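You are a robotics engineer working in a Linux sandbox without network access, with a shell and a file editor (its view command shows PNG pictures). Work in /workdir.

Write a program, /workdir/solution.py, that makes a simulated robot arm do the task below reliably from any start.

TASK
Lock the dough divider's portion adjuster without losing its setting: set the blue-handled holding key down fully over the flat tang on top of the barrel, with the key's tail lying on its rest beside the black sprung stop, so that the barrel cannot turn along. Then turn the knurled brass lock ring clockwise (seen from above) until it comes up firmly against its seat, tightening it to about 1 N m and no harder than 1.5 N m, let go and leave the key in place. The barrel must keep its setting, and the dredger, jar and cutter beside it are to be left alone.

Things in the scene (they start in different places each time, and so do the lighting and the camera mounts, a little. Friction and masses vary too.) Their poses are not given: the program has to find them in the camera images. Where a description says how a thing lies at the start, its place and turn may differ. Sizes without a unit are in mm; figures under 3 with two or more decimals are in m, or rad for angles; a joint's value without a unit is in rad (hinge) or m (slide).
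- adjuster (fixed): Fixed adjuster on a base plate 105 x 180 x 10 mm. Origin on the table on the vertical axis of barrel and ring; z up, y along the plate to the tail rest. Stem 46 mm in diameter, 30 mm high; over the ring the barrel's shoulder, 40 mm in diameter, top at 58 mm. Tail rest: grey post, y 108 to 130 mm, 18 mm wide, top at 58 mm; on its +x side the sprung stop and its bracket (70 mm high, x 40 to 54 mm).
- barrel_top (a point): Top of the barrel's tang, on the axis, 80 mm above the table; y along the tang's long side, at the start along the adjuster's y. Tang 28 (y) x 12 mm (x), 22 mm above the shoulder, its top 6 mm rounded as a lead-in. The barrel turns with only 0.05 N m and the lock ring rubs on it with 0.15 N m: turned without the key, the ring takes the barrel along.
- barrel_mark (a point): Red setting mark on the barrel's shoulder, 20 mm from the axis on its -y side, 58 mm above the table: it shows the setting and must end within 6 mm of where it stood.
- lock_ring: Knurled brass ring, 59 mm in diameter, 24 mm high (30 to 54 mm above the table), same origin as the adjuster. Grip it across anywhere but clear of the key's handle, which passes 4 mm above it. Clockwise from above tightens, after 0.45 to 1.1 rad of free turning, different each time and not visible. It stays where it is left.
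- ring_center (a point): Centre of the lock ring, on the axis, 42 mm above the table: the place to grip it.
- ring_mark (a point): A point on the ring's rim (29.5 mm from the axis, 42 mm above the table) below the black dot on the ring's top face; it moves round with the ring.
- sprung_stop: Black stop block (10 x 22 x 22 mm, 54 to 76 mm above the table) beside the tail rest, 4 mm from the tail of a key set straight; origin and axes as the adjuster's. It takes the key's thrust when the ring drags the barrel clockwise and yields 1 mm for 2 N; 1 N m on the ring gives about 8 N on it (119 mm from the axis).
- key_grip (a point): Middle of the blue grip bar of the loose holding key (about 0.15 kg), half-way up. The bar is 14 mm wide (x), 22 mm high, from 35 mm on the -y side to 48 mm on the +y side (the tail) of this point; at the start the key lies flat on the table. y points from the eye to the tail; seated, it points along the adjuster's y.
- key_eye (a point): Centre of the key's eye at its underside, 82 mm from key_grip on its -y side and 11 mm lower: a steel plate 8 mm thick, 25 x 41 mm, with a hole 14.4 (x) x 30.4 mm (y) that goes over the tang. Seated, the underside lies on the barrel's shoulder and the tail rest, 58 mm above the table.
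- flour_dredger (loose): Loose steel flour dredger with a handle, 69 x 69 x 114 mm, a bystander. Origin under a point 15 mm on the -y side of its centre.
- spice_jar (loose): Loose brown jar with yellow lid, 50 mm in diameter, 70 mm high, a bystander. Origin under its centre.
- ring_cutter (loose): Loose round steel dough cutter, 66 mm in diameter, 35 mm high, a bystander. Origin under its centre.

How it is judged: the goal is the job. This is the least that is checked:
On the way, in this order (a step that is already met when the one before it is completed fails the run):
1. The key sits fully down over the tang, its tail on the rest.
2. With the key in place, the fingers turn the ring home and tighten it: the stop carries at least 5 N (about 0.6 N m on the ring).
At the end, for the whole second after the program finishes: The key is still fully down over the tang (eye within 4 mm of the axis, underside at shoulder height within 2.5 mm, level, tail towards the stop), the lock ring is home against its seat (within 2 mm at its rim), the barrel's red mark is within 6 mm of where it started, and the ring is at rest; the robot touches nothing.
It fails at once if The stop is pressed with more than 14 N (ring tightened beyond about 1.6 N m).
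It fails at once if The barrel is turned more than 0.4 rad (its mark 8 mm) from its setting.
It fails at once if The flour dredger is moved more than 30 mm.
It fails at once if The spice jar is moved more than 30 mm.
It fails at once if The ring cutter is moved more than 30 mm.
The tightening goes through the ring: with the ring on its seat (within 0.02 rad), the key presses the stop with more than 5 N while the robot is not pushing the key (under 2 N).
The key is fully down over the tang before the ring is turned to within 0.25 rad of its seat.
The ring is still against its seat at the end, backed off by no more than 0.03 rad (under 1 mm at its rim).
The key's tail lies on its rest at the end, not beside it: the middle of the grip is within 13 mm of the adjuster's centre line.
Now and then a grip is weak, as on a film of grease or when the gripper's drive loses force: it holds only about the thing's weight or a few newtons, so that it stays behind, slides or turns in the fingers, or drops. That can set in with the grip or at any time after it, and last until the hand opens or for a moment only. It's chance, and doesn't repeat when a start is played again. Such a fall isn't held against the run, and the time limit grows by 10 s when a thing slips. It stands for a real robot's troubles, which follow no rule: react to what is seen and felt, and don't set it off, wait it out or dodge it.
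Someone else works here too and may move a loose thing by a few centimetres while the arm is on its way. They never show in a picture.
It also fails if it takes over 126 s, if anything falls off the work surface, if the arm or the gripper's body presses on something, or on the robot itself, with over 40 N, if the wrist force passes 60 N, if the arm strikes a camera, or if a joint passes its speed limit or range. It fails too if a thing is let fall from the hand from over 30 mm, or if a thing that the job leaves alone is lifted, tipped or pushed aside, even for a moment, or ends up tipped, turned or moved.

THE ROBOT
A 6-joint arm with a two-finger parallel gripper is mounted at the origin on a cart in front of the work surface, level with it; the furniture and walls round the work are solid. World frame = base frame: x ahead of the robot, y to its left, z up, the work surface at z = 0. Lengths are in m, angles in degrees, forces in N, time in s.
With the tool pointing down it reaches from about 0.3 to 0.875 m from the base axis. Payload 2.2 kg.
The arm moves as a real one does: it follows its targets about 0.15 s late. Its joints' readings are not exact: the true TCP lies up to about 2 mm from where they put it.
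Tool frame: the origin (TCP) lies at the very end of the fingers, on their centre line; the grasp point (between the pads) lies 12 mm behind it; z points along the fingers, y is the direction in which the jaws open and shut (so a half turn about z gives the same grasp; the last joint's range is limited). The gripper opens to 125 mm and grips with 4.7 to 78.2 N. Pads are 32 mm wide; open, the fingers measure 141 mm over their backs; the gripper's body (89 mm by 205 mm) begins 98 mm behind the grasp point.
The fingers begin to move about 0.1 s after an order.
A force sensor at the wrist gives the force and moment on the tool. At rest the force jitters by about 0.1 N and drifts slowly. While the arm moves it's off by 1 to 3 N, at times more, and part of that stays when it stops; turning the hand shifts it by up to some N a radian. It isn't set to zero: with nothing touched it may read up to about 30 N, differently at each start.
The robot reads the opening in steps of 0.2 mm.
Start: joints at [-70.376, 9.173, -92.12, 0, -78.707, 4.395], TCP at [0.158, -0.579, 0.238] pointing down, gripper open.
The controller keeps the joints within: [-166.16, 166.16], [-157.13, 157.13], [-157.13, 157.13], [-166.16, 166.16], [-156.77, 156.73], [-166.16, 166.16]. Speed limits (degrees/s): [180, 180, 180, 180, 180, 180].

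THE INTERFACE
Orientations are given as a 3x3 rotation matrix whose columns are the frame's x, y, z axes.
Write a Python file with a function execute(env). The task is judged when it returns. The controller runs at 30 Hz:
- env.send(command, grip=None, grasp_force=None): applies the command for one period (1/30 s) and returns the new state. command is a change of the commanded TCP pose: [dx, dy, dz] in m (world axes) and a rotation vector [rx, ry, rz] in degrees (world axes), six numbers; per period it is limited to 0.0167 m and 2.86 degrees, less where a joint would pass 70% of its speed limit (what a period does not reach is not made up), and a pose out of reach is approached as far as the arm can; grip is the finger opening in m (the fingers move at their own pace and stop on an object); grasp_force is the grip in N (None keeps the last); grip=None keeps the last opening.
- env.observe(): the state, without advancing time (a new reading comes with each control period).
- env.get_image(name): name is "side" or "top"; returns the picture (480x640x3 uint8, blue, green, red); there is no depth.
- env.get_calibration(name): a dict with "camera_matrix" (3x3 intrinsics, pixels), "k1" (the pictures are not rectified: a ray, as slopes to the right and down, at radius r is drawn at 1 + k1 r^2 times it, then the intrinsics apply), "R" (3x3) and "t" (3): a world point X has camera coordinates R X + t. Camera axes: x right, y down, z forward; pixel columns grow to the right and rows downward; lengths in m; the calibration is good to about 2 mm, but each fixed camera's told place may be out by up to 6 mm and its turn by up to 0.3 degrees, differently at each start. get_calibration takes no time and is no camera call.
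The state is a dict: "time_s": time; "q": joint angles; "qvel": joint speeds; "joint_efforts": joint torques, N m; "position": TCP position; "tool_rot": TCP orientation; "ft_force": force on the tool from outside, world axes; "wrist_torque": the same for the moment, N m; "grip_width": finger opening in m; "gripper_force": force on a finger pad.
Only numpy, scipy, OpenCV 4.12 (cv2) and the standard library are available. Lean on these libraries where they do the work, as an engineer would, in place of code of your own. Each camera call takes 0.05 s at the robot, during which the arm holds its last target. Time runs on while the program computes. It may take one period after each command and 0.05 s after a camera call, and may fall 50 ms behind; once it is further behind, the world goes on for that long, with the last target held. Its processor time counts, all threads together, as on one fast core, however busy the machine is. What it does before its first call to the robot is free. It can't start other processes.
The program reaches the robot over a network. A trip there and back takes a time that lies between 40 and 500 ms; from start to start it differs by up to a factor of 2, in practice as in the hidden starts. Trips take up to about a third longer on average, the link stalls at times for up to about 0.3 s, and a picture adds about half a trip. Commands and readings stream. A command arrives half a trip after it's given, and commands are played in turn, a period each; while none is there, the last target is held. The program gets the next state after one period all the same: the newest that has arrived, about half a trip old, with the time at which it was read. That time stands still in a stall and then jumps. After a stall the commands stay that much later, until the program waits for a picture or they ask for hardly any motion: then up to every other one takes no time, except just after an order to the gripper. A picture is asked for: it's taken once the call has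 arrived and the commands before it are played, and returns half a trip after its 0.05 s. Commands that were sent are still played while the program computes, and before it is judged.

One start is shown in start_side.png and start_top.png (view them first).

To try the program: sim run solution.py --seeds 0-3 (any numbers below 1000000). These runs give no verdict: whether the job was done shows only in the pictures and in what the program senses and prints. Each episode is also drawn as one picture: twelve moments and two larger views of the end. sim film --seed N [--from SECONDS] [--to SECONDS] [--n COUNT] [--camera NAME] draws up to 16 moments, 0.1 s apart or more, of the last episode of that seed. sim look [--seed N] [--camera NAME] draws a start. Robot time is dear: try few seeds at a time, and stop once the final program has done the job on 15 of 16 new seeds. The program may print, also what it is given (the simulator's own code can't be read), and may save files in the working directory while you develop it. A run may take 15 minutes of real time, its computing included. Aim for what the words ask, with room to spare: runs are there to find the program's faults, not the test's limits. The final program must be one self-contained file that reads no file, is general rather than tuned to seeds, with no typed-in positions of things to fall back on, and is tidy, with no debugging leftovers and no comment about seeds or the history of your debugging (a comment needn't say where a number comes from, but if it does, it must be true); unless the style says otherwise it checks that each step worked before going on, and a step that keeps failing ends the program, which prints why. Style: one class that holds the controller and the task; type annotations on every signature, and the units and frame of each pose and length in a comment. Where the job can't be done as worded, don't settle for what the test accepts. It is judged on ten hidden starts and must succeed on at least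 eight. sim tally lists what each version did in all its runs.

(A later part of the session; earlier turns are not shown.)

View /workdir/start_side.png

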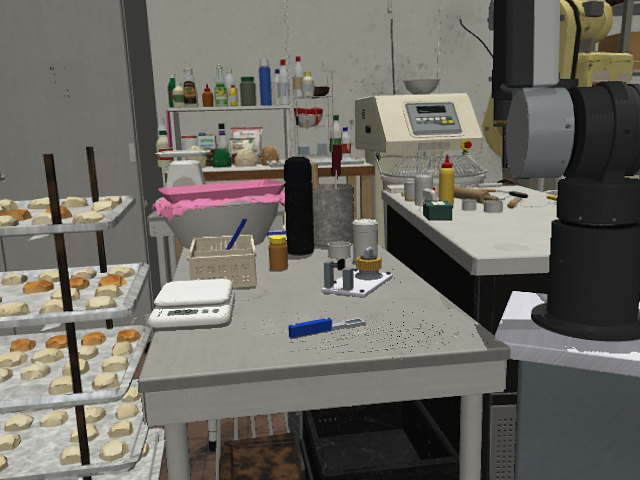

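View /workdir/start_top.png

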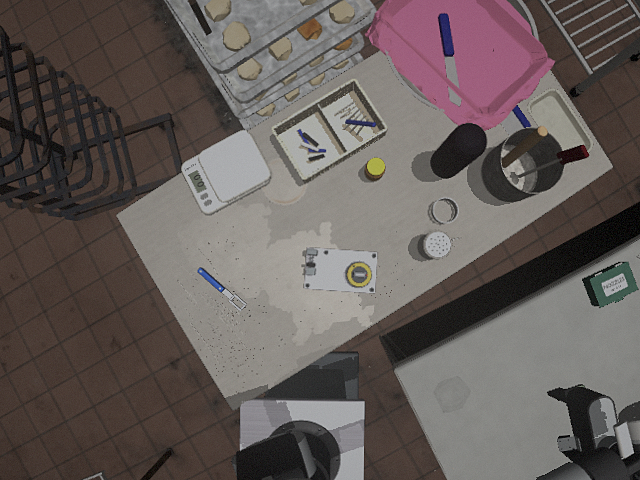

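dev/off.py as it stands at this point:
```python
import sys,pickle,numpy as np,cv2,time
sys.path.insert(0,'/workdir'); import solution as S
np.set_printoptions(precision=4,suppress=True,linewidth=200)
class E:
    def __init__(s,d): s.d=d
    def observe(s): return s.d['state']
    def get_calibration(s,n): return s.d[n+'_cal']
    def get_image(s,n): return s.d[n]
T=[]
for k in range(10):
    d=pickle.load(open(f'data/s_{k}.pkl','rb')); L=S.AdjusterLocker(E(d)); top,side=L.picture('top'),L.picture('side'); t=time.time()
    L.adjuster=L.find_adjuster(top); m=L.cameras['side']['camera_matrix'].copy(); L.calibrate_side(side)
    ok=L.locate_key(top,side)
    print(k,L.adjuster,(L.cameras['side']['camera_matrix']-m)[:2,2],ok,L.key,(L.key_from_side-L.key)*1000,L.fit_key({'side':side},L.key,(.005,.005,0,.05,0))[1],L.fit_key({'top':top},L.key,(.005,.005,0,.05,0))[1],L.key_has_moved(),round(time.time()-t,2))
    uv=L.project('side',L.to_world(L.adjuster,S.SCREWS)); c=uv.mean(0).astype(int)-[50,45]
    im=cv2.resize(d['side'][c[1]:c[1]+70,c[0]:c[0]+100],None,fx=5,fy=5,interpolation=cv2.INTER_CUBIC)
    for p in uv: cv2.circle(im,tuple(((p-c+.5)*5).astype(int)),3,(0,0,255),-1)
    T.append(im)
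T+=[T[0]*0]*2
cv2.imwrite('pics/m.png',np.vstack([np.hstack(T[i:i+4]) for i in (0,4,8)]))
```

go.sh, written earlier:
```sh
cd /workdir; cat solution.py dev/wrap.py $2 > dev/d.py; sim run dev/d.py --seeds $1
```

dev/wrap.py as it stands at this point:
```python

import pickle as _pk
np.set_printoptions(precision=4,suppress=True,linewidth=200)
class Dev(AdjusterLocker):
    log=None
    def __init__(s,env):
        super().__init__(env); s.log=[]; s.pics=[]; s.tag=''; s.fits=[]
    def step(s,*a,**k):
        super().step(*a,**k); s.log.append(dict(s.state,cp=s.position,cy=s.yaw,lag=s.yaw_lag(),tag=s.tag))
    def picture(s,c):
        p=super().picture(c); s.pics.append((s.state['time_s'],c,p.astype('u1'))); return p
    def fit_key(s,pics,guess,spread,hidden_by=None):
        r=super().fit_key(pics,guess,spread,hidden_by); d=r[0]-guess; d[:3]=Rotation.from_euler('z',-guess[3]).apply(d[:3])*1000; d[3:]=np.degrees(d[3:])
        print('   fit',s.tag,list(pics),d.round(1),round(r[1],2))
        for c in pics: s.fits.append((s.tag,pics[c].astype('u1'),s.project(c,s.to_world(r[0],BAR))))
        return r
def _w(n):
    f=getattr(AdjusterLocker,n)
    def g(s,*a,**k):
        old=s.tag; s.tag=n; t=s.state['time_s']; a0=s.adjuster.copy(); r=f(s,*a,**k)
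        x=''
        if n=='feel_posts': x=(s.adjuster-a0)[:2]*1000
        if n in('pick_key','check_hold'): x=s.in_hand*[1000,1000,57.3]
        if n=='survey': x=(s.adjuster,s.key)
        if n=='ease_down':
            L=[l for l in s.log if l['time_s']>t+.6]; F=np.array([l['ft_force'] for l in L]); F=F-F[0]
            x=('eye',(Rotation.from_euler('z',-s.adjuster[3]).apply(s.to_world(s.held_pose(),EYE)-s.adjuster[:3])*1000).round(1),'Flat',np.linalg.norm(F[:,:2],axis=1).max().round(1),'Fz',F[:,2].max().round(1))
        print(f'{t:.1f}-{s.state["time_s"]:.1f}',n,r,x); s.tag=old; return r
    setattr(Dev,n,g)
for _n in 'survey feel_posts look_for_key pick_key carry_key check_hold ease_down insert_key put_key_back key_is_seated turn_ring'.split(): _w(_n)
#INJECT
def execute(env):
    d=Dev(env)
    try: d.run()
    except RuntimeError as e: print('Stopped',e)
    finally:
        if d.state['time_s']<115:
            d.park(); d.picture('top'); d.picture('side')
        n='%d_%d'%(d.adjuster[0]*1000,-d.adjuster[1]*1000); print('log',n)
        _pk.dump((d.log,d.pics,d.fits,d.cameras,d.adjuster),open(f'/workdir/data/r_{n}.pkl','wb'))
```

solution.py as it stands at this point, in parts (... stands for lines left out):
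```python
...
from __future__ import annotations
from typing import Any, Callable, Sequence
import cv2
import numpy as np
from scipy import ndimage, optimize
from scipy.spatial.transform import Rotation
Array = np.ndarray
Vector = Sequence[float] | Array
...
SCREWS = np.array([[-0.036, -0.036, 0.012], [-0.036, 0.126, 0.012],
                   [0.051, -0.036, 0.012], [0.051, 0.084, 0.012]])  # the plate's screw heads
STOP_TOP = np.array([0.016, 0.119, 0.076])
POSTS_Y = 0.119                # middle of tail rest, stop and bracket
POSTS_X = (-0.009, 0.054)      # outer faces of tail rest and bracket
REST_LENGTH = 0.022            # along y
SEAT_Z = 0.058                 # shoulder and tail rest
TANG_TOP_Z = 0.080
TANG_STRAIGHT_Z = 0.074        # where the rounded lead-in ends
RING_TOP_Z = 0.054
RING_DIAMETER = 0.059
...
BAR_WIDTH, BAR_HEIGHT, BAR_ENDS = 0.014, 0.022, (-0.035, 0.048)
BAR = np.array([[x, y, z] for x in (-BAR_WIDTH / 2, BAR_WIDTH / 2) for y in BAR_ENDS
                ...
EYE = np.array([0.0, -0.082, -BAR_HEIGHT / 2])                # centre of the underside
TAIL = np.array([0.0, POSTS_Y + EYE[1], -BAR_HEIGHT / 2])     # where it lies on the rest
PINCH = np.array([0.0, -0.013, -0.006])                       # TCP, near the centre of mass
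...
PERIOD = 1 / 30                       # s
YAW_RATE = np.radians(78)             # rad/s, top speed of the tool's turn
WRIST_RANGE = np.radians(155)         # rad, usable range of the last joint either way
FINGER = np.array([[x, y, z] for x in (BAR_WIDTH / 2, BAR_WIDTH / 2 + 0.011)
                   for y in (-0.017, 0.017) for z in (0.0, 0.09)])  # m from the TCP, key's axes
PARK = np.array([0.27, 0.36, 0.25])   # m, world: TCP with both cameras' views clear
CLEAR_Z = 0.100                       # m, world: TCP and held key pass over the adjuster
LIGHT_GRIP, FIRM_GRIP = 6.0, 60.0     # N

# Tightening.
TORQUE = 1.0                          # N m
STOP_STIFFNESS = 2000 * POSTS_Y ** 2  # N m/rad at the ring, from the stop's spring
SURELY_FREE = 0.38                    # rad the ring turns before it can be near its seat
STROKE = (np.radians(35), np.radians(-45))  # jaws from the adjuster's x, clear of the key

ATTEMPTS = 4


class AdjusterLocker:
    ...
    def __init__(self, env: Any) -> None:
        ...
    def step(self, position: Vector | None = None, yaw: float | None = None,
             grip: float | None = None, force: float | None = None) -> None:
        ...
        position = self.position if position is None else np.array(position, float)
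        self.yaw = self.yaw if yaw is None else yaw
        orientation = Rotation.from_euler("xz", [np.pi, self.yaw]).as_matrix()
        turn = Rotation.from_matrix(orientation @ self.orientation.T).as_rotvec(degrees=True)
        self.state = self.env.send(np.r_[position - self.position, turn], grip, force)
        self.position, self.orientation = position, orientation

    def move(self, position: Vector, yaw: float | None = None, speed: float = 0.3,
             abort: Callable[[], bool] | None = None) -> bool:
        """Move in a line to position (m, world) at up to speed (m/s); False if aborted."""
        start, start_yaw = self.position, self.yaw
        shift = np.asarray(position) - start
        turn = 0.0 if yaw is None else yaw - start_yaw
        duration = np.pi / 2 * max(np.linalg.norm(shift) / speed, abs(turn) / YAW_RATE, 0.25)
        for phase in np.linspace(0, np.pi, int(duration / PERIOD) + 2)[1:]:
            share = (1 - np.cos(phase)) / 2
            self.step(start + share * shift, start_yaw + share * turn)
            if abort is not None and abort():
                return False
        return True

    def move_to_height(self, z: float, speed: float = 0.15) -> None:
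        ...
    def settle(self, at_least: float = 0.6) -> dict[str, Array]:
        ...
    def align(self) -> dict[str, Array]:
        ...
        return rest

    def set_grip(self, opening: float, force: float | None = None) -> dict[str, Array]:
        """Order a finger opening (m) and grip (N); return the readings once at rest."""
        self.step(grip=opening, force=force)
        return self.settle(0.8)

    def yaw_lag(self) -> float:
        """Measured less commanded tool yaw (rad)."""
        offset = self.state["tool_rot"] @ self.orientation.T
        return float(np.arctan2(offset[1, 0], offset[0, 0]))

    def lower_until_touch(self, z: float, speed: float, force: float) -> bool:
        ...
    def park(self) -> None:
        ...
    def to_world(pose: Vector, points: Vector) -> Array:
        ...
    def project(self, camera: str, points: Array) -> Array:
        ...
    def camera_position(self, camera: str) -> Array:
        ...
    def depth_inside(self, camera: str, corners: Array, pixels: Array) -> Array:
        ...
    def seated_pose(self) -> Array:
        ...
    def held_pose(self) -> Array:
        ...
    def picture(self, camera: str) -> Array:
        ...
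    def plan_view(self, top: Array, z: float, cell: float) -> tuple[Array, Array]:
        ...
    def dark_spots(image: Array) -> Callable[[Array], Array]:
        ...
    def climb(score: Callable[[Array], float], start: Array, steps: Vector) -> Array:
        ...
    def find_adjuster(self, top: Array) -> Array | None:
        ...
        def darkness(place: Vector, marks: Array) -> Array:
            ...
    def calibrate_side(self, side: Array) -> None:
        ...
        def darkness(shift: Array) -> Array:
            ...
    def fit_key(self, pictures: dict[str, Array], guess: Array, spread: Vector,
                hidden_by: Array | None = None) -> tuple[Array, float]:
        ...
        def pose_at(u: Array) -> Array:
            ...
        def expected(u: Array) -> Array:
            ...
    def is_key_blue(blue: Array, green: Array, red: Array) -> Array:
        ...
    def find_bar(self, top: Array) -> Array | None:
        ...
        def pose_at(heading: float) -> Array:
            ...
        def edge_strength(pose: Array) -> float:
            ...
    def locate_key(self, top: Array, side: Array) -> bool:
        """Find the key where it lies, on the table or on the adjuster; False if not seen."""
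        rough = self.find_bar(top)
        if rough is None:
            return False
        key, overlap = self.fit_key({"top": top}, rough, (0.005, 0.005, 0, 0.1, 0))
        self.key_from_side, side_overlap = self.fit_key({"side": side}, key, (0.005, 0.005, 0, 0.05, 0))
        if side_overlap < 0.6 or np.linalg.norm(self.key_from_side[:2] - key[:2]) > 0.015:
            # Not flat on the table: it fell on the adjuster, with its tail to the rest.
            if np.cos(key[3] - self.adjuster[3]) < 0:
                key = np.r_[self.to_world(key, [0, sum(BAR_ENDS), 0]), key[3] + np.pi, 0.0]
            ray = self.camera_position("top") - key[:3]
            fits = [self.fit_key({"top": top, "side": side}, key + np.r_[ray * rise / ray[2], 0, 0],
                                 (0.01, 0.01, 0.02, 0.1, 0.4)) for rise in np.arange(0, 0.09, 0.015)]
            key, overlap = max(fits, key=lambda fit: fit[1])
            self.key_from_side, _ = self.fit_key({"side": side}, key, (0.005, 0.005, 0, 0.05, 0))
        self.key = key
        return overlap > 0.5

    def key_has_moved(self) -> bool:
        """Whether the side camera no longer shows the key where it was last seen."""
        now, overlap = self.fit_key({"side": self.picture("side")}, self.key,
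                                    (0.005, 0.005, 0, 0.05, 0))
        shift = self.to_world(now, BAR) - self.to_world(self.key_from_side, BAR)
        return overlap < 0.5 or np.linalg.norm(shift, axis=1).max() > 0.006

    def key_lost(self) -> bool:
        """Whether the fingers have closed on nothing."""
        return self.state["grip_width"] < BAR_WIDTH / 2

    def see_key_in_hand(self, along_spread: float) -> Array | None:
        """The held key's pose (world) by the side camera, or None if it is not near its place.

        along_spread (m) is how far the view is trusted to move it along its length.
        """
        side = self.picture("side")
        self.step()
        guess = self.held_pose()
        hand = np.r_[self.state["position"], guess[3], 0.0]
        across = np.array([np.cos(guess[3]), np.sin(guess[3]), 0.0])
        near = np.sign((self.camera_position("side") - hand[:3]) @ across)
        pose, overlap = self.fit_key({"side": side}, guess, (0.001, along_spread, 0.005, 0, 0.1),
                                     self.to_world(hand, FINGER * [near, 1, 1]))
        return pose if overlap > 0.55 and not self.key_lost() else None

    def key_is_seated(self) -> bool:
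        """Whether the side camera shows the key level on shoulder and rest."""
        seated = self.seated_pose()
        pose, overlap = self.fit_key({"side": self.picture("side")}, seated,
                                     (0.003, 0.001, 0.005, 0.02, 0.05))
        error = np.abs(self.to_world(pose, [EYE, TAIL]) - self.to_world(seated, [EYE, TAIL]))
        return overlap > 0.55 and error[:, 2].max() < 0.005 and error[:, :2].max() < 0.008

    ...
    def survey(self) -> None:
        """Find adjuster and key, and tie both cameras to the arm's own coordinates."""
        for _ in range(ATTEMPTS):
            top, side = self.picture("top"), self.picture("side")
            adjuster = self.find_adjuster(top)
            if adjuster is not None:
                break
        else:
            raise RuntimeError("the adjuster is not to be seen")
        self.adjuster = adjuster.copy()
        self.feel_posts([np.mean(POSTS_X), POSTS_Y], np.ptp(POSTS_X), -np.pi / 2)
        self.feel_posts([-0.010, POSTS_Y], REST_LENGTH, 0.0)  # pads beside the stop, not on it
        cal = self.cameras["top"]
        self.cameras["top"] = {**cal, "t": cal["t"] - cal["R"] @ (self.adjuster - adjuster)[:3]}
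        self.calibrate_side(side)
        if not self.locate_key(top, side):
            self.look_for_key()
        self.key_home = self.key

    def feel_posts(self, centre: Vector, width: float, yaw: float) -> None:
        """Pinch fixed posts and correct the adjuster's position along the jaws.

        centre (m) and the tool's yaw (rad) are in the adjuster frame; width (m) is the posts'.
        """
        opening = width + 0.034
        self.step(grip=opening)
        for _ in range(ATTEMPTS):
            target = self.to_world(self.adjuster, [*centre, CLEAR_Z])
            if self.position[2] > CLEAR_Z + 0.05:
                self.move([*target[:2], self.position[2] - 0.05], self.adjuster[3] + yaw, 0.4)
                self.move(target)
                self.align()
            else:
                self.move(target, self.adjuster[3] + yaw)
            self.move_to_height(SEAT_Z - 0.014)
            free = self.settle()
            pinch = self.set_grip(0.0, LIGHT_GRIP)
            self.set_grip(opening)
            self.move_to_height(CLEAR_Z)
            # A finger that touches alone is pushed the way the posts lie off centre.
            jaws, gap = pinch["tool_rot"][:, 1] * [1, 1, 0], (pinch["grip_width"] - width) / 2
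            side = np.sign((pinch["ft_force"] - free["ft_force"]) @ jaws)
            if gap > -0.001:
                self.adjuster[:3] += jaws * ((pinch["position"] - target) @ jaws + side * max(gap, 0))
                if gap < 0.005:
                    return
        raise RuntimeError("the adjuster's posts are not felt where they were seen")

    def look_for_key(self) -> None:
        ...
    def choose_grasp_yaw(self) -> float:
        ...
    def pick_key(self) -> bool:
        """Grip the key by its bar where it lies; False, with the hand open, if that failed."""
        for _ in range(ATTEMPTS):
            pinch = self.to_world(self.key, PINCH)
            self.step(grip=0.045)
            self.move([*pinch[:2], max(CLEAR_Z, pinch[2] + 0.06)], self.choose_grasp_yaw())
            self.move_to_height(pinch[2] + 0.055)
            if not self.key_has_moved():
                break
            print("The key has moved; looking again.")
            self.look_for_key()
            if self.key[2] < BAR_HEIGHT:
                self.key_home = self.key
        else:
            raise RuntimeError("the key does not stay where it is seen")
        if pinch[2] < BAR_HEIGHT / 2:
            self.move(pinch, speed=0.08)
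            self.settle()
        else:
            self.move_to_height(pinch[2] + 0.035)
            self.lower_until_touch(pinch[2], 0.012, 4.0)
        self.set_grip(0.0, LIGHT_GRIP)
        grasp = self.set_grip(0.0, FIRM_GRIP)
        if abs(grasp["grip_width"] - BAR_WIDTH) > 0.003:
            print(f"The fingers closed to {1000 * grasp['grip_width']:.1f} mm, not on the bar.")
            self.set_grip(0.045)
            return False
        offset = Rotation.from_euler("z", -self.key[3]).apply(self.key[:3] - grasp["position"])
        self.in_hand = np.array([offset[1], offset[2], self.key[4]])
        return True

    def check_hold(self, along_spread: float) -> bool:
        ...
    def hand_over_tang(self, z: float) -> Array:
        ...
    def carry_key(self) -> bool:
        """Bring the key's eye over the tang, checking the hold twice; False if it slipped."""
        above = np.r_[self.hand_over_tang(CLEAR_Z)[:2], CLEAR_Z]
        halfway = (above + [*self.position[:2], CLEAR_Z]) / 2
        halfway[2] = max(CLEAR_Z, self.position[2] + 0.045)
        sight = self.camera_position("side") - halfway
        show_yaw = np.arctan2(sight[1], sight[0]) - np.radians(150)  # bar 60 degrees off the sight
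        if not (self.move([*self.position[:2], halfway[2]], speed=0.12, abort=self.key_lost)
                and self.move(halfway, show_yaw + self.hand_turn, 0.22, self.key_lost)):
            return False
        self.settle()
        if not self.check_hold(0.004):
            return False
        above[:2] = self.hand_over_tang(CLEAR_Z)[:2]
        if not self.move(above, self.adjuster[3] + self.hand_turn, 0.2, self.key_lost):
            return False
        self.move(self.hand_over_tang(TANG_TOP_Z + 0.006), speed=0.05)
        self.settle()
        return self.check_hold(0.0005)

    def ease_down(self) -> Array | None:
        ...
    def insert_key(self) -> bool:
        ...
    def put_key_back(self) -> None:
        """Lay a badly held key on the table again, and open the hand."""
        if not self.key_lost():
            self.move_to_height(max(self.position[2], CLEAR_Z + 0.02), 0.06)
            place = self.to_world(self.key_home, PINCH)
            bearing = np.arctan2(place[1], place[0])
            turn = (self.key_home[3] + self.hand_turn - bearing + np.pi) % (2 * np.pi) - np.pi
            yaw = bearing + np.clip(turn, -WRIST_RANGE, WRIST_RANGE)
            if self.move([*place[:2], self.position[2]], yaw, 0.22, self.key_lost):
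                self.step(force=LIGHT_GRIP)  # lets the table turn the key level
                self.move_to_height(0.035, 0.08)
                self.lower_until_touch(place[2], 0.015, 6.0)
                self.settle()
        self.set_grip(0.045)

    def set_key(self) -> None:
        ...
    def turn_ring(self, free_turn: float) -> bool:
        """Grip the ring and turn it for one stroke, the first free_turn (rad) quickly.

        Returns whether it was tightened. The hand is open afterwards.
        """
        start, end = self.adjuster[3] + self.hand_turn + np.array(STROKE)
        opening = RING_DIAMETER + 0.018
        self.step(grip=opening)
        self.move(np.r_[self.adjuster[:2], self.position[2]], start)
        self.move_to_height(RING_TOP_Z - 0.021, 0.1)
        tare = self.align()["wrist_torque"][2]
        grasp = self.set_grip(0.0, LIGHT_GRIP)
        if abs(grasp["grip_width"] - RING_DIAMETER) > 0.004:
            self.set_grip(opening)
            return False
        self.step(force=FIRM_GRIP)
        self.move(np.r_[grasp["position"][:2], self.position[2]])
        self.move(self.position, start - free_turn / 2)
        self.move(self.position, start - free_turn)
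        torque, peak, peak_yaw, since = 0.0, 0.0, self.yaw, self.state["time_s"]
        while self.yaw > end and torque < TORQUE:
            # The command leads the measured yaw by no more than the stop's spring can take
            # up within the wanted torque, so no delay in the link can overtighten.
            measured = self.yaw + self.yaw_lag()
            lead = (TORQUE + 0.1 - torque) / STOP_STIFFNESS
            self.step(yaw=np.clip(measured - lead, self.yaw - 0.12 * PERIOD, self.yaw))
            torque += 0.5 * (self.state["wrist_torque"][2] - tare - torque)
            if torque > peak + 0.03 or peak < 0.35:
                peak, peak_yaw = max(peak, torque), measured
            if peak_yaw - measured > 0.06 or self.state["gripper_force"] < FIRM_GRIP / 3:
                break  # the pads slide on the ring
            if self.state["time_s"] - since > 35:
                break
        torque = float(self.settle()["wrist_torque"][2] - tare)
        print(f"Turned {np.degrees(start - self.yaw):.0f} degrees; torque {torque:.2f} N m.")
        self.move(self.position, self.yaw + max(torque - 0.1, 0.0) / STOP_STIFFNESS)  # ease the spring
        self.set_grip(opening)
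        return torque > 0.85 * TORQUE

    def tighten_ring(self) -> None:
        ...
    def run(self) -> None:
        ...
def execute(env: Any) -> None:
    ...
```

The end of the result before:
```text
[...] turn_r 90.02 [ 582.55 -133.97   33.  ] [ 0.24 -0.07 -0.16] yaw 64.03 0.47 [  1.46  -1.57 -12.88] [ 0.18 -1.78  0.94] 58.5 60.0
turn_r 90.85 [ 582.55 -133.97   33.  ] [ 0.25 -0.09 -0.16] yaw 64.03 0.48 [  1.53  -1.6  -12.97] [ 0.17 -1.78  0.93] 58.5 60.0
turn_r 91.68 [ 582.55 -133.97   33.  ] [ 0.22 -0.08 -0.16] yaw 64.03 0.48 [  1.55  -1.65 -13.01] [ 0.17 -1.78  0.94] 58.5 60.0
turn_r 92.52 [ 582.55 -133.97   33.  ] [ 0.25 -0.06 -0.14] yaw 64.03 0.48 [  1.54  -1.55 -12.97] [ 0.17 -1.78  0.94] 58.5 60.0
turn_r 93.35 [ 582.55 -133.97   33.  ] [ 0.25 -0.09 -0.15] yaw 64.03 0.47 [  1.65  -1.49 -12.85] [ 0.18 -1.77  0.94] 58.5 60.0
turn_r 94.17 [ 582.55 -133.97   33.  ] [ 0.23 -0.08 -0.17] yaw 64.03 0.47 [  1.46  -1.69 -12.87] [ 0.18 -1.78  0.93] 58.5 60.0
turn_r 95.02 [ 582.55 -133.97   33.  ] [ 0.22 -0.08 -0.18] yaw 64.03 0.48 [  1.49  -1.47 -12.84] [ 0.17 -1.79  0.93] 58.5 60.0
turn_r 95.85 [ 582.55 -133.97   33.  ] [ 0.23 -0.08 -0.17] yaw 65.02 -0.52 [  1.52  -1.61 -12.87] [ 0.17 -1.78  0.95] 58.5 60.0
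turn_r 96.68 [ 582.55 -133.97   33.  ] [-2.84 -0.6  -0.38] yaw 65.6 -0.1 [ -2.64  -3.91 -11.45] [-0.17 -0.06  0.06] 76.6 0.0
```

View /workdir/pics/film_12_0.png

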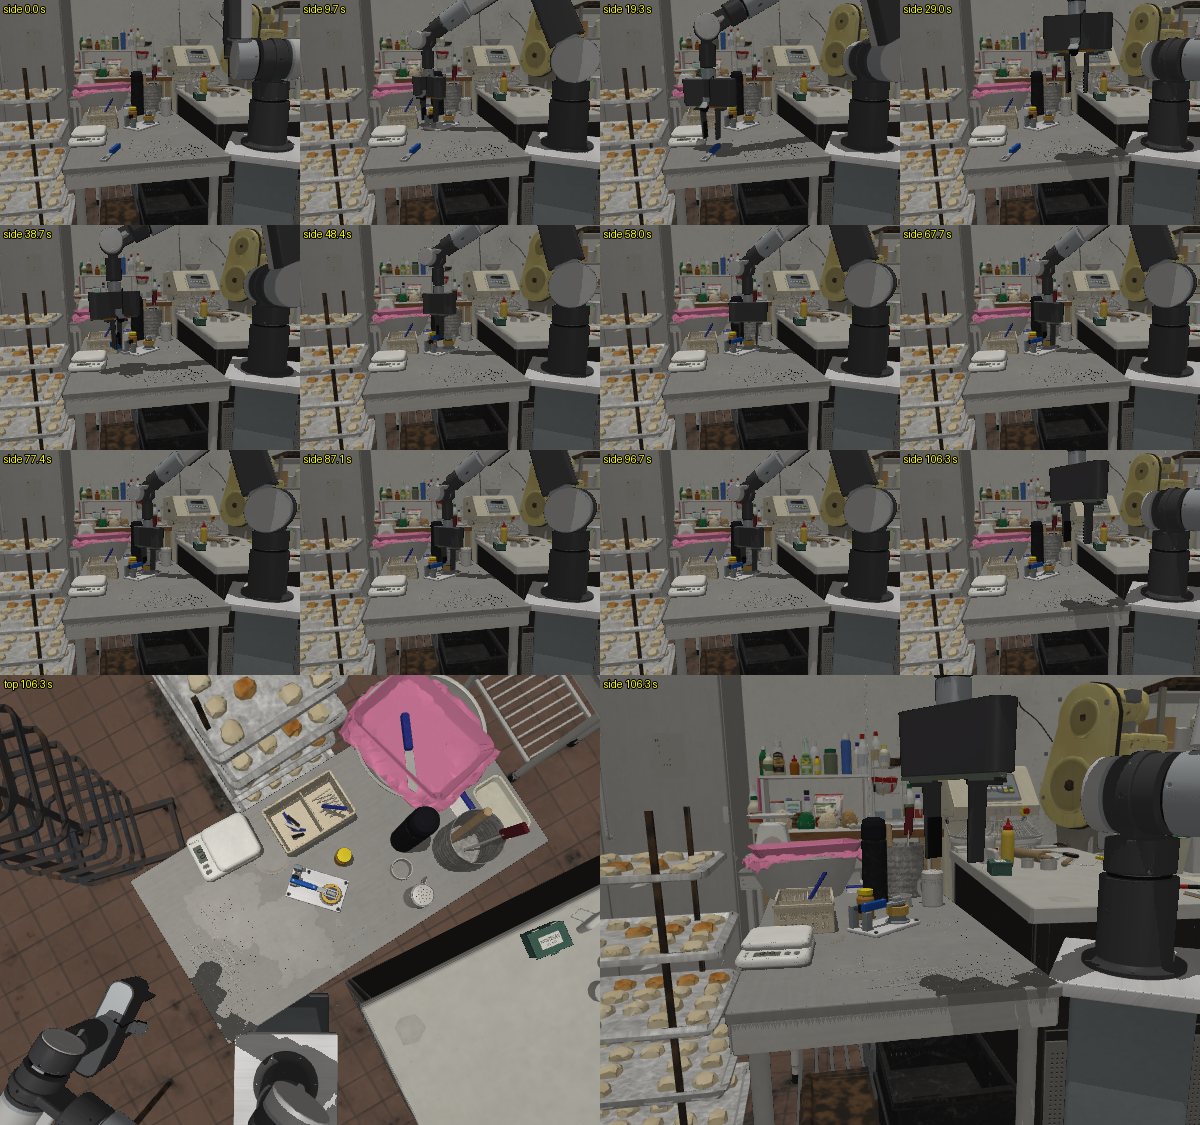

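```bash
cd /workdir; python3 - <<'E'
s=open('solution.py').read()
def rep(a,b):
    global s
    assert s.count(a)==1,a
    s=s.replace(a,b)
rep("SURELY_FREE =","WRIST_STIFFNESS = 105.0               # N m/rad, measured give of the last joint\nSURELY_FREE =")
rep("""            lead = (TORQUE + 0.1 - torque) / STOP_STIFFNESS
            self.step(yaw=np.clip(measured - lead, self.yaw - 0.12 * PERIOD, self.yaw))
""","""            lead = (1.08 * TORQUE - torque) / STOP_STIFFNESS + TORQUE / WRIST_STIFFNESS
            self.step(yaw=np.clip(measured - lead, self.yaw - 0.12 * PERIOD, self.yaw))
""")
rep("""            # The command leads the measured yaw by no more than the stop's spring can take
            # up within the wanted torque, so no delay in the link can overtighten.""",
"""            # The command leads the measured yaw by no more than spring and wrist take up
            # at about the wanted torque, so a delay in the link cannot overtighten.""")
rep("""            if peak_yaw - measured > 0.06 or self.state["gripper_force"] < FIRM_GRIP / 3:
                break  # the pads slide on the ring
            if self.state["time_s"] - since > 35:
                break
""","""            if peak_yaw - measured > 0.06 or self.grip_is_weak():
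                break  # the pads slide on the ring
            if peak > 0.35 and self.state["time_s"] - peak_time > 2.0:
                break  # the torque has stopped rising
""")
rep("peak_yaw, since =","peak_yaw, peak_time =")
rep("peak, peak_yaw = max(peak, torque), measured",'peak, peak_yaw, peak_time = max(peak, torque), measured, self.state["time_s"]')
rep("""        self.move(self.position, self.yaw + max(torque - 0.1, 0.0) / STOP_STIFFNESS)  # ease the spring
""","""        wind_up = max(torque - 0.1, 0.0) * (1 / STOP_STIFFNESS + 1 / WRIST_STIFFNESS)  # rad
        self.move(self.position, self.yaw + wind_up)  # so that the spring does not snap back
        self.settle(0.2)
""")
rep("return torque > 0.85 * TORQUE","return torque > 0.9 * TORQUE")
rep("""    def see_key_in_hand(""","""    def grip_is_weak(self) -> bool:
        \"\"\"Whether the pads press with far less than the firm grip that was ordered.\"\"\"
        return self.state["gripper_force"] < FIRM_GRIP / 3

    def see_key_in_hand(""")
rep("""        self.set_grip(0.0, LIGHT_GRIP)
        grasp = self.set_grip(0.0, FIRM_GRIP)
        if abs(grasp["grip_width"] - BAR_WIDTH) > 0.003:
            print(f"The fingers closed to {1000 * grasp['grip_width']:.1f} mm, not on the bar.")
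            self.set_grip(0.045)
            return False
""","""        grasp = self.grip_firmly(BAR_WIDTH, KEY_OPENING)
        if grasp is None:
            return False
""")
rep("""    def yaw_lag(""","""    def grip_firmly(self, width: float, opening: float) -> dict[str, Array] | None:
        \"\"\"Close gently, then firmly, on a thing of width (m); return the readings.

        A weak grip is taken anew. Returns None, with the hand at opening (m), on failure.
        \"\"\"
        for _ in range(ATTEMPTS):
            felt = self.set_grip(0.0, LIGHT_GRIP)["grip_width"]
            if abs(felt - width) > 0.003:
                print(f"The fingers closed to {1000 * felt:.1f} mm, not {1000 * width:.0f} mm.")
                self.set_grip(opening)
                return None
            grasp = self.set_grip(0.0, FIRM_GRIP)
            if not self.grip_is_weak():
                return grasp
            print("The grip is weak; taking it anew.")
            self.set_grip(opening)
        return None

    def yaw_lag(""")
rep("""        grasp = self.set_grip(0.0, LIGHT_GRIP)
        if abs(grasp["grip_width"] - RING_DIAMETER) > 0.004:
            self.set_grip(opening)
            return False
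        self.step(force=FIRM_GRIP)
        self.move(np.r_[grasp["position"][:2], self.position[2]])
        self.move(self.position, start - free_turn / 2)
        self.move(self.position, start - free_turn)
""","""        grasp = self.grip_firmly(RING_DIAMETER, opening)
        if grasp is None:
            return False
        centred = np.r_[grasp["position"][:2], self.position[2]]
        self.move(centred, start - free_turn, rate=0.5)
""")
rep("""speed: float = 0.3,
             abort: Callable[[], bool] | None = None) -> bool:
        \"\"\"Move in a line to position (m, world) at up to speed (m/s); False if aborted.\"\"\"""",
"""speed: float = 0.3,
             abort: Callable[[], bool] | None = None, rate: float = YAW_RATE) -> bool:
        \"\"\"Move in a line to position (m, world) and yaw (rad); False if aborted.

        speed (m/s) and rate (rad/s) are the greatest reached on the way.
        \"\"\"""")
rep("abs(turn) / YAW_RATE","abs(turn) / rate")
s=s.replace("grip=0.045","grip=KEY_OPENING").replace("set_grip(0.045)","set_grip(KEY_OPENING)")
rep("LIGHT_GRIP, FIRM_GRIP =","KEY_OPENING = 0.045                   # m, fingers astride the bar\nLIGHT_GRIP, FIRM_GRIP =")
rep("self.move_to_height(pinch[2] + 0.035)\n            self.lower_until_touch(pinch[2], 0.012, 4.0)","self.move_to_height(pinch[2] + 0.025)\n            self.lower_until_touch(pinch[2], 0.008, 4.0)")
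rep("""        if not self.check_hold(0.004):""","""        if not self.check_hold(0.004) or self.grip_is_weak():""")
a=s.index("        key, overlap = self.fit_key({\"top\": top}, rough"); b=s.index("    def key_has_moved")
s=s[:a]+'''        key, overlap = self.fit_key({"top": top}, rough, ON_TABLE)
        raised, raised_overlap = self.fit_raised_key(top, side, key)
        if raised_overlap > 0.5 and raised[2] > BAR_HEIGHT / 2 + 0.007:
            key, overlap = raised, raised_overlap
            on_adjuster = np.linalg.norm(key[:2] - self.seated_pose()[:2]) < 0.08
            if on_adjuster and np.cos(key[3] - self.adjuster[3]) < 0:
                # The eye hardly shows against the adjuster, but it was carried there eye first.
                key = np.r_[self.to_world(key, [0, sum(BAR_ENDS), 0]), key[3] + np.pi, -key[4]]
        elif overlap > 0.5:
            self.key_home = key
        self.key, self.key_from_side = key, self.fit_key({"side": side}, key, ON_TABLE)[0]
        return overlap > 0.5

    def fit_raised_key(self, top: Array, side: Array, flat: Array) -> tuple[Array, float]:
        """Fit the key at any height and pitch along the top camera's ray to pose flat (world)."""
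        ray = self.camera_position("top") - flat[:3]
        fits = [self.fit_key({"top": top, "side": side}, flat + np.r_[ray * rise / ray[2], 0, 0],
                             (0.01, 0.01, 0.02, 0.1, 0.4)) for rise in np.arange(0, 0.09, 0.015)]
        return max(fits, key=lambda fit: fit[1])

'''+s[b:]
rep("""self.key,
                                    (0.005, 0.005, 0, 0.05, 0))""","self.key, ON_TABLE)")
rep("\n# Robot.","ON_TABLE = (0.005, 0.005, 0.0, 0.08, 0.0)                     # spread of a lying key's pose\n\n# Robot.")
rep("""            self.look_for_key()
        self.key_home = self.key
""","""            self.look_for_key()
""")
rep("""            if self.key[2] < BAR_HEIGHT:
                self.key_home = self.key
""","")
rep("error[:, 2].max() < 0.005","error[:, 2].max() < 0.004")
open('solution.py','w').write(s)
w=open('dev/wrap.py').read()
w=w.replace("        print('   fit'","        if len(pics)==1 or r[1]>.5: print('   fit'")
open('dev/wrap.py','w').write(w)
E
python3 dev/off.py | cut -c1-130; sh dev/go.sh 1-4
```

```text
0 [ 0.5481 -0.1995  0.      0.2699  0.    ] [ 0.081  -1.0288] True [0.505  0.3204 0.011  0.3168 0.    ] [ 0.5638 -5.0882  0.      
1 [ 0.5847 -0.1338  0.     -0.2931  0.    ] [0.9922 4.149 ] True [0.5453 0.2994 0.011  3.2455 0.    ] [-4.4368  0.9069  0.     16.
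2 [ 0.5512 -0.0818  0.     -0.245   0.    ] [-1.0405  2.6778] True [0.5444 0.2009 0.011  3.7147 0.    ] [ 3.2407 -8.5826  0.     2
3 [ 0.5371 -0.2092  0.      0.0532  0.    ] [-0.6998 -2.136 ] True [0.5236 0.2341 0.011  3.6352 0.    ] [  4.4866  -5.1556   0.   
4 [ 0.4358 -0.0601  0.     -0.1315  0.    ] [-0.4248  0.0545] True [0.4003 0.2728 0.011  2.1984 0.    ] [-1.2555 -2.882   0.     -
5 [ 0.4923 -0.1355  0.     -0.2546  0.    ] [-3.2    1.759] True [ 0.5199  0.3582  0.011  -0.4845  0.    ] [-2.7579 -1.512   0.   
6 [ 0.4422 -0.1792  0.     -0.0726  0.    ] [-0.1453 -0.1351] True [0.5265 0.0937 0.011  2.2816 0.    ] [  0.5247  -2.0903   0.   
7 [ 0.4663 -0.1323  0.     -0.159   0.    ] [-0.892  -0.0987] True [0.4211 0.0933 0.011  1.3616 0.    ] [ -0.3357   0.4231   0.   
8 [ 0.5593 -0.0958  0.      0.1655  0.    ] [-0.0635  5.2954] True [0.4509 0.2249 0.011  0.3    0.    ] [-3.6547  0.3852  0.      
9 [ 0.4202 -0.1342  0.      0.1736  0.    ] [ 0.5873 -2.9372] True [0.4574 0.1953 0.011  0.3869 0.    ] [-0.3936 -3.3166  0.     -
seed 1: ran (60.92 s, 0.27 s of it while the program computed)
  peaks (forces smoothed over 0.04 s; joint_speed as a share of its limit): {'wrist_N': 14.6, 'joint_speed': 0.54}
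  printed:
    0.0-9.3 feel_posts None [3.2388 0.8953]
    9.3-14.8 feel_posts None [ 2.4418 -8.7909]
       fit survey ['top'] [ 1.1  2.7  0.  -0.3  0. ] 0.82
       fit survey ['top', 'side'] [-0.5 -0.6 -0.9  0.7  1.4] 0.83
       fit survey ['top', 'side'] [  1.1   3.2 -16.3   0.5   0.4] 0.83
       fit survey ['top', 'side'] [  3.1   8.3 -33.4  -0.9  -4. ] 0.83
       fit survey ['side'] [-1.3 -0.   0.   0.2  0. ] 0.87
    0.0-14.8 survey None (array([ 0.5538, -0.2074,  0.    ,  0.2699,  0.    ]), array([0.5107, 0.3125, 0.011 , 0.3168, 0.    ]))
       fit pick_key ['side'] [-1.5  0.5  0.  -0.1  0. ] 0.9
    14.8-21.2 pick_key True [12.8654  6.2561  0.    ]
       fit check_hold ['side'] [ 0.  -0.8  0.1  0.  -0.2] 0.93
    24.7-25.1 check_hold True [12.0458  6.3981 -0.2355]
       fit check_hold ['side'] [ 1.   0.  -0.9  0.   0.5] 0.87
    27.9-28.2 check_hold True [12.0639  5.4587  0.299 ]
    21.2-28.2 carry_key True 
    28.2-35.1 ease_down None ('eye', array([ 0. , -0. , 56.7]), 'Flat', np.float64(0.6), 'Fz', np.float64(3.0))
       fit insert_key ['side'] [ 0.7  0.   0.6  0.  -1.1] 0.87
    28.2-35.8 insert_key True 
       fit key_is_seated ['side'] [ 0.9 -0.  -0.2 -0.  -1.1] 0.85
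    37.3-37.3 key_is_seated True 
    Turned 63 degrees; torque 1.05 N m.
    37.3-53.0 turn_ring True 
       fit key_is_seated ['side'] [ 3.   0.  -0.9 -2.2 -0.4] 0.85
    54.9-54.9 key_is_seated True 
    The ring is locked and the key is in place.
    log 553_207
seed 2: ran (71.21 s, 0.41 s of it while the program computed)
  peaks (forces smoothed over 0.04 s; joint_speed as a share of its limit): {'wrist_N': 11.28, 'joint_speed': 0.54}; upsets: ['holding_key was moved 19 mm at 6.0 s']
  printed:
    0.0-11.1 feel_posts None [-3.2942  0.8252]
    11.1-16.7 feel_posts None [-0.5684 -2.2938]
       fit survey ['top'] [-2.1 -1.3  0.  -0.4  0. ] 0.84
       fit survey ['top', 'side'] [ 0.4  0.3  3.5  0.  -4.6] 0.85
       fit survey ['top', 'side'] [ -1.8  -1.5 -11.5   0.   -4.6] 0.85
       fit survey ['top', 'side'] [ -4.   -3.8 -28.6  -0.1  -1.9] 0.84
       fit survey ['side'] [1.4 9.1 0.  1.1 0. ] 0.82
    0.0-16.7 survey None (array([ 0.5474, -0.0833,  0.    , -0.245 ,  0.    ]), array([0.5405, 0.1994, 0.011 , 3.7148, 0.    ]))
       fit pick_key ['side'] [-8.  20.6  0.   1.4  0. ] 0.76
    The key has moved; looking again.
       fit look_for_key ['top'] [-2.2 -1.   0.  -0.3  0. ] 0.83
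       fit look_for_key ['top', 'side'] [ 0.5  0.3  3.5  0.2 -5. ] 0.84
       fit look_for_key ['top', 'side'] [ -1.8  -1.4 -11.5   0.2  -5. ] 0.84
       fit look_for_key ['top', 'side'] [ -4.1  -3.3 -28.4  -0.   -2.3] 0.83
       fit look_for_key ['side'] [1.4 7.9 0.  1.2 0. ] 0.8
    18.3-21.5 look_for_key None 
       fit pick_key ['side'] [1.4 5.7 0.  1.5 0. ] 0.78
    16.7-29.0 pick_key True [13.3451  6.337   0.    ]
       fit check_hold ['side'] [ 0.1  0.7  0.2  0.  -0.2] 0.91
    33.3-33.9 check_hold True [14.0327  6.5323 -0.2451]
       fit check_hold ['side'] [ 0.1  0.   0.8  0.  -0.3] 0.92
    35.9-36.4 check_hold True [14.0563  7.3744 -0.5527]
    29.0-36.4 carry_key True 
    36.4-43.4 ease_down None ('eye', array([ 0. ,  0.2, 59.9]), 'Flat', np.float64(0.7), 'Fz', np.float64(3.3))
       fit insert_key ['side'] [ 0.4  0.1 -0.3  0.  -0.8] 0.9
    36.4-44.4 insert_key True 
       fit key_is_seated ['side'] [ 1.2  0.1 -0.2 -0.2 -0.2] 0.9
    45.9-45.9 key_is_seated True 
    Turned 53 degrees; torque 1.03 N m.
    45.9-62.7 turn_ring True 
       fit key_is_seated ['side'] [ 3.5  0.3 -0.1 -1.1  0. ] 0.9
    64.8-64.8 key_is_seated True 
    The ring is locked and the key is in place.
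    log 547_83
seed 3: ran (75.67 s, 0.42 s of it while the program computed)
  peaks (forces smoothed over 0.04 s; joint_speed as a share of its limit): {'wrist_N': 14.34, 'joint_speed': 0.5}; upsets: ['holding_key was moved 25 mm at 17.3 s']
  printed:
    0.0-10.0 feel_posts None [1.8749 0.0984]
    10.0-16.2 feel_posts None [-0.2547  4.93  ]
       fit survey ['top'] [-1.4 -1.6  0.   0.4  0. ] 0.83
       fit survey ['top', 'side'] [ 0.2  0.8  3.6 -0.4 -6.6] 0.82
       fit survey ['top', 'side'] [ -1.7  -1.8 -11.4  -0.4  -6.6] 0.82
       fit survey ['top', 'side'] [ -3.8  -5.  -30.2  -0.2  -2.7] 0.83
       fit survey ['side'] [-0.2  8.1  0.  -1.7  0. ] 0.73
    0.0-16.2 survey None (array([ 0.5387, -0.2042,  0.    ,  0.0532,  0.    ]), array([0.5252, 0.2392, 0.011 , 3.6351, 0.    ]))
       fit pick_key ['side'] [  0.8 -11.3   0.   -1.    0. ] 0.74
    The key has moved; looking again.
       fit look_for_key ['top'] [-1.5 -2.3  0.  -0.6  0. ] 0.83
       fit look_for_key ['top', 'side'] [ 0.2  0.6  3.4 -0.  -7. ] 0.82
       fit look_for_key ['top', 'side'] [ -1.7  -2.2 -11.6  -0.   -7. ] 0.82
       fit look_for_key ['top', 'side'] [ -4.4  -6.7 -36.1  -0.8   5.8] 0.84
       fit look_for_key ['side'] [-0.3  7.9  0.  -1.3  0. ] 0.71
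    18.7-22.0 look_for_key None 
       fit pick_key ['side'] [-0.3  7.7  0.  -1.   0. ] 0.76
    16.2-29.2 pick_key True [13.112   6.3215  0.    ]
       fit check_hold ['side'] [ 0.1  0.6  0.5  0.  -0.5] 0.92
    33.6-34.1 check_hold True [13.7087  6.7891 -0.4746]
       fit check_hold ['side'] [ 0.1  0.  -0.1  0.   0.4] 0.89
    36.9-37.4 check_hold True [13.7107  6.7266 -0.0669]
    29.2-37.4 carry_key True 
    37.4-44.1 ease_down None ('eye', array([ 0.2, -0. , 58.6]), 'Flat', np.float64(0.7), 'Fz', np.float64(2.7))
       fit insert_key ['side'] [ 0.6  0.  -0.2  0.  -0.9] 0.91
    37.4-45.1 insert_key True 
       fit key_is_seated ['side'] [ 1.   0.  -0.  -0.7 -0.8] 0.91
    46.6-46.6 key_is_seated True 
    Turned 72 degrees; torque 1.02 N m.
    46.6-67.0 turn_ring True 
       fit key_is_seated ['side'] [ 2.6  0.1  0.3 -1.9  0.4] 0.9
    68.9-68.9 key_is_seated True 
    The ring is locked and the key is in place.
    log 538_204
seed 4: ran (63.32 s, 0.31 s of it while the program computed)
  peaks (forces smoothed over 0.04 s; joint_speed as a share of its limit): {'wrist_N': 17.37, 'joint_speed': 0.47}
  printed:
    0.0-10.4 feel_posts None [ 7.1827 -1.8669]
    10.4-15.8 feel_posts None [-0.2876 -1.1093]
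       fit survey ['top'] [-1.6  3.1  0.   0.2  0. ] 0.81
       fit survey ['top', 'side'] [-0.3 -3.6 -1.9  0.6  0.1] 0.89
       fit survey ['top', 'side'] [ -2.    0.7 -16.9   0.5  -0.1] 0.89
       fit survey ['side'] [-4.3 -1.6  0.   1.4  0. ] 0.92
    0.0-15.8 survey None (array([ 0.4992, -0.1385,  0.    , -0.2546,  0.    ]), array([ 0.5268,  0.3553,  0.011 , -0.4846,  0.    ]))
       fit pick_key ['side'] [-4.8 -1.3  0.   0.5  0. ] 0.93
    15.8-22.3 pick_key True [13.0729  6.5674  0.    ]
       fit check_hold ['side'] [-0.  -1.8 -0.3  0.  -0.4] 0.92
    25.7-26.2 check_hold True [11.3171  6.31   -0.3596]
       fit check_hold ['side'] [ 0.3  0.   0.2  0.  -0.3] 0.93
    28.9-29.5 check_hold True [11.3634  6.4621 -0.6549]
    22.3-29.5 carry_key True 
    29.5-36.6 ease_down None ('eye', array([ 0.1, -1.1, 58.6]), 'Flat', np.float64(2.9), 'Fz', np.float64(2.7))
       fit insert_key ['side'] [ 0.2  0.   0.   0.  -0.6] 0.93
    29.5-37.5 insert_key True 
       fit key_is_seated ['side'] [ 0.4  0.  -0.6 -0.1 -0.4] 0.92
    39.0-39.0 key_is_seated True 
    Turned 53 degrees; torque 1.03 N m.
    39.0-55.0 turn_ring True 
       fit key_is_seated ['side'] [ 2.4  0.2 -0.5 -0.8  0.3] 0.91
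    57.0-57.0 key_is_seated True 
    The ring is locked and the key is in place.
    log 499_138
seed 1 drawn, picture: /workdir/pics/film_16_1.png
seed 2 drawn, picture: /workdir/pics/film_16_2.png
seed 3 drawn, picture: /workdir/pics/film_16_3.png
seed 4 drawn, picture: /workdir/pics/film_16_4.png
4 run
```

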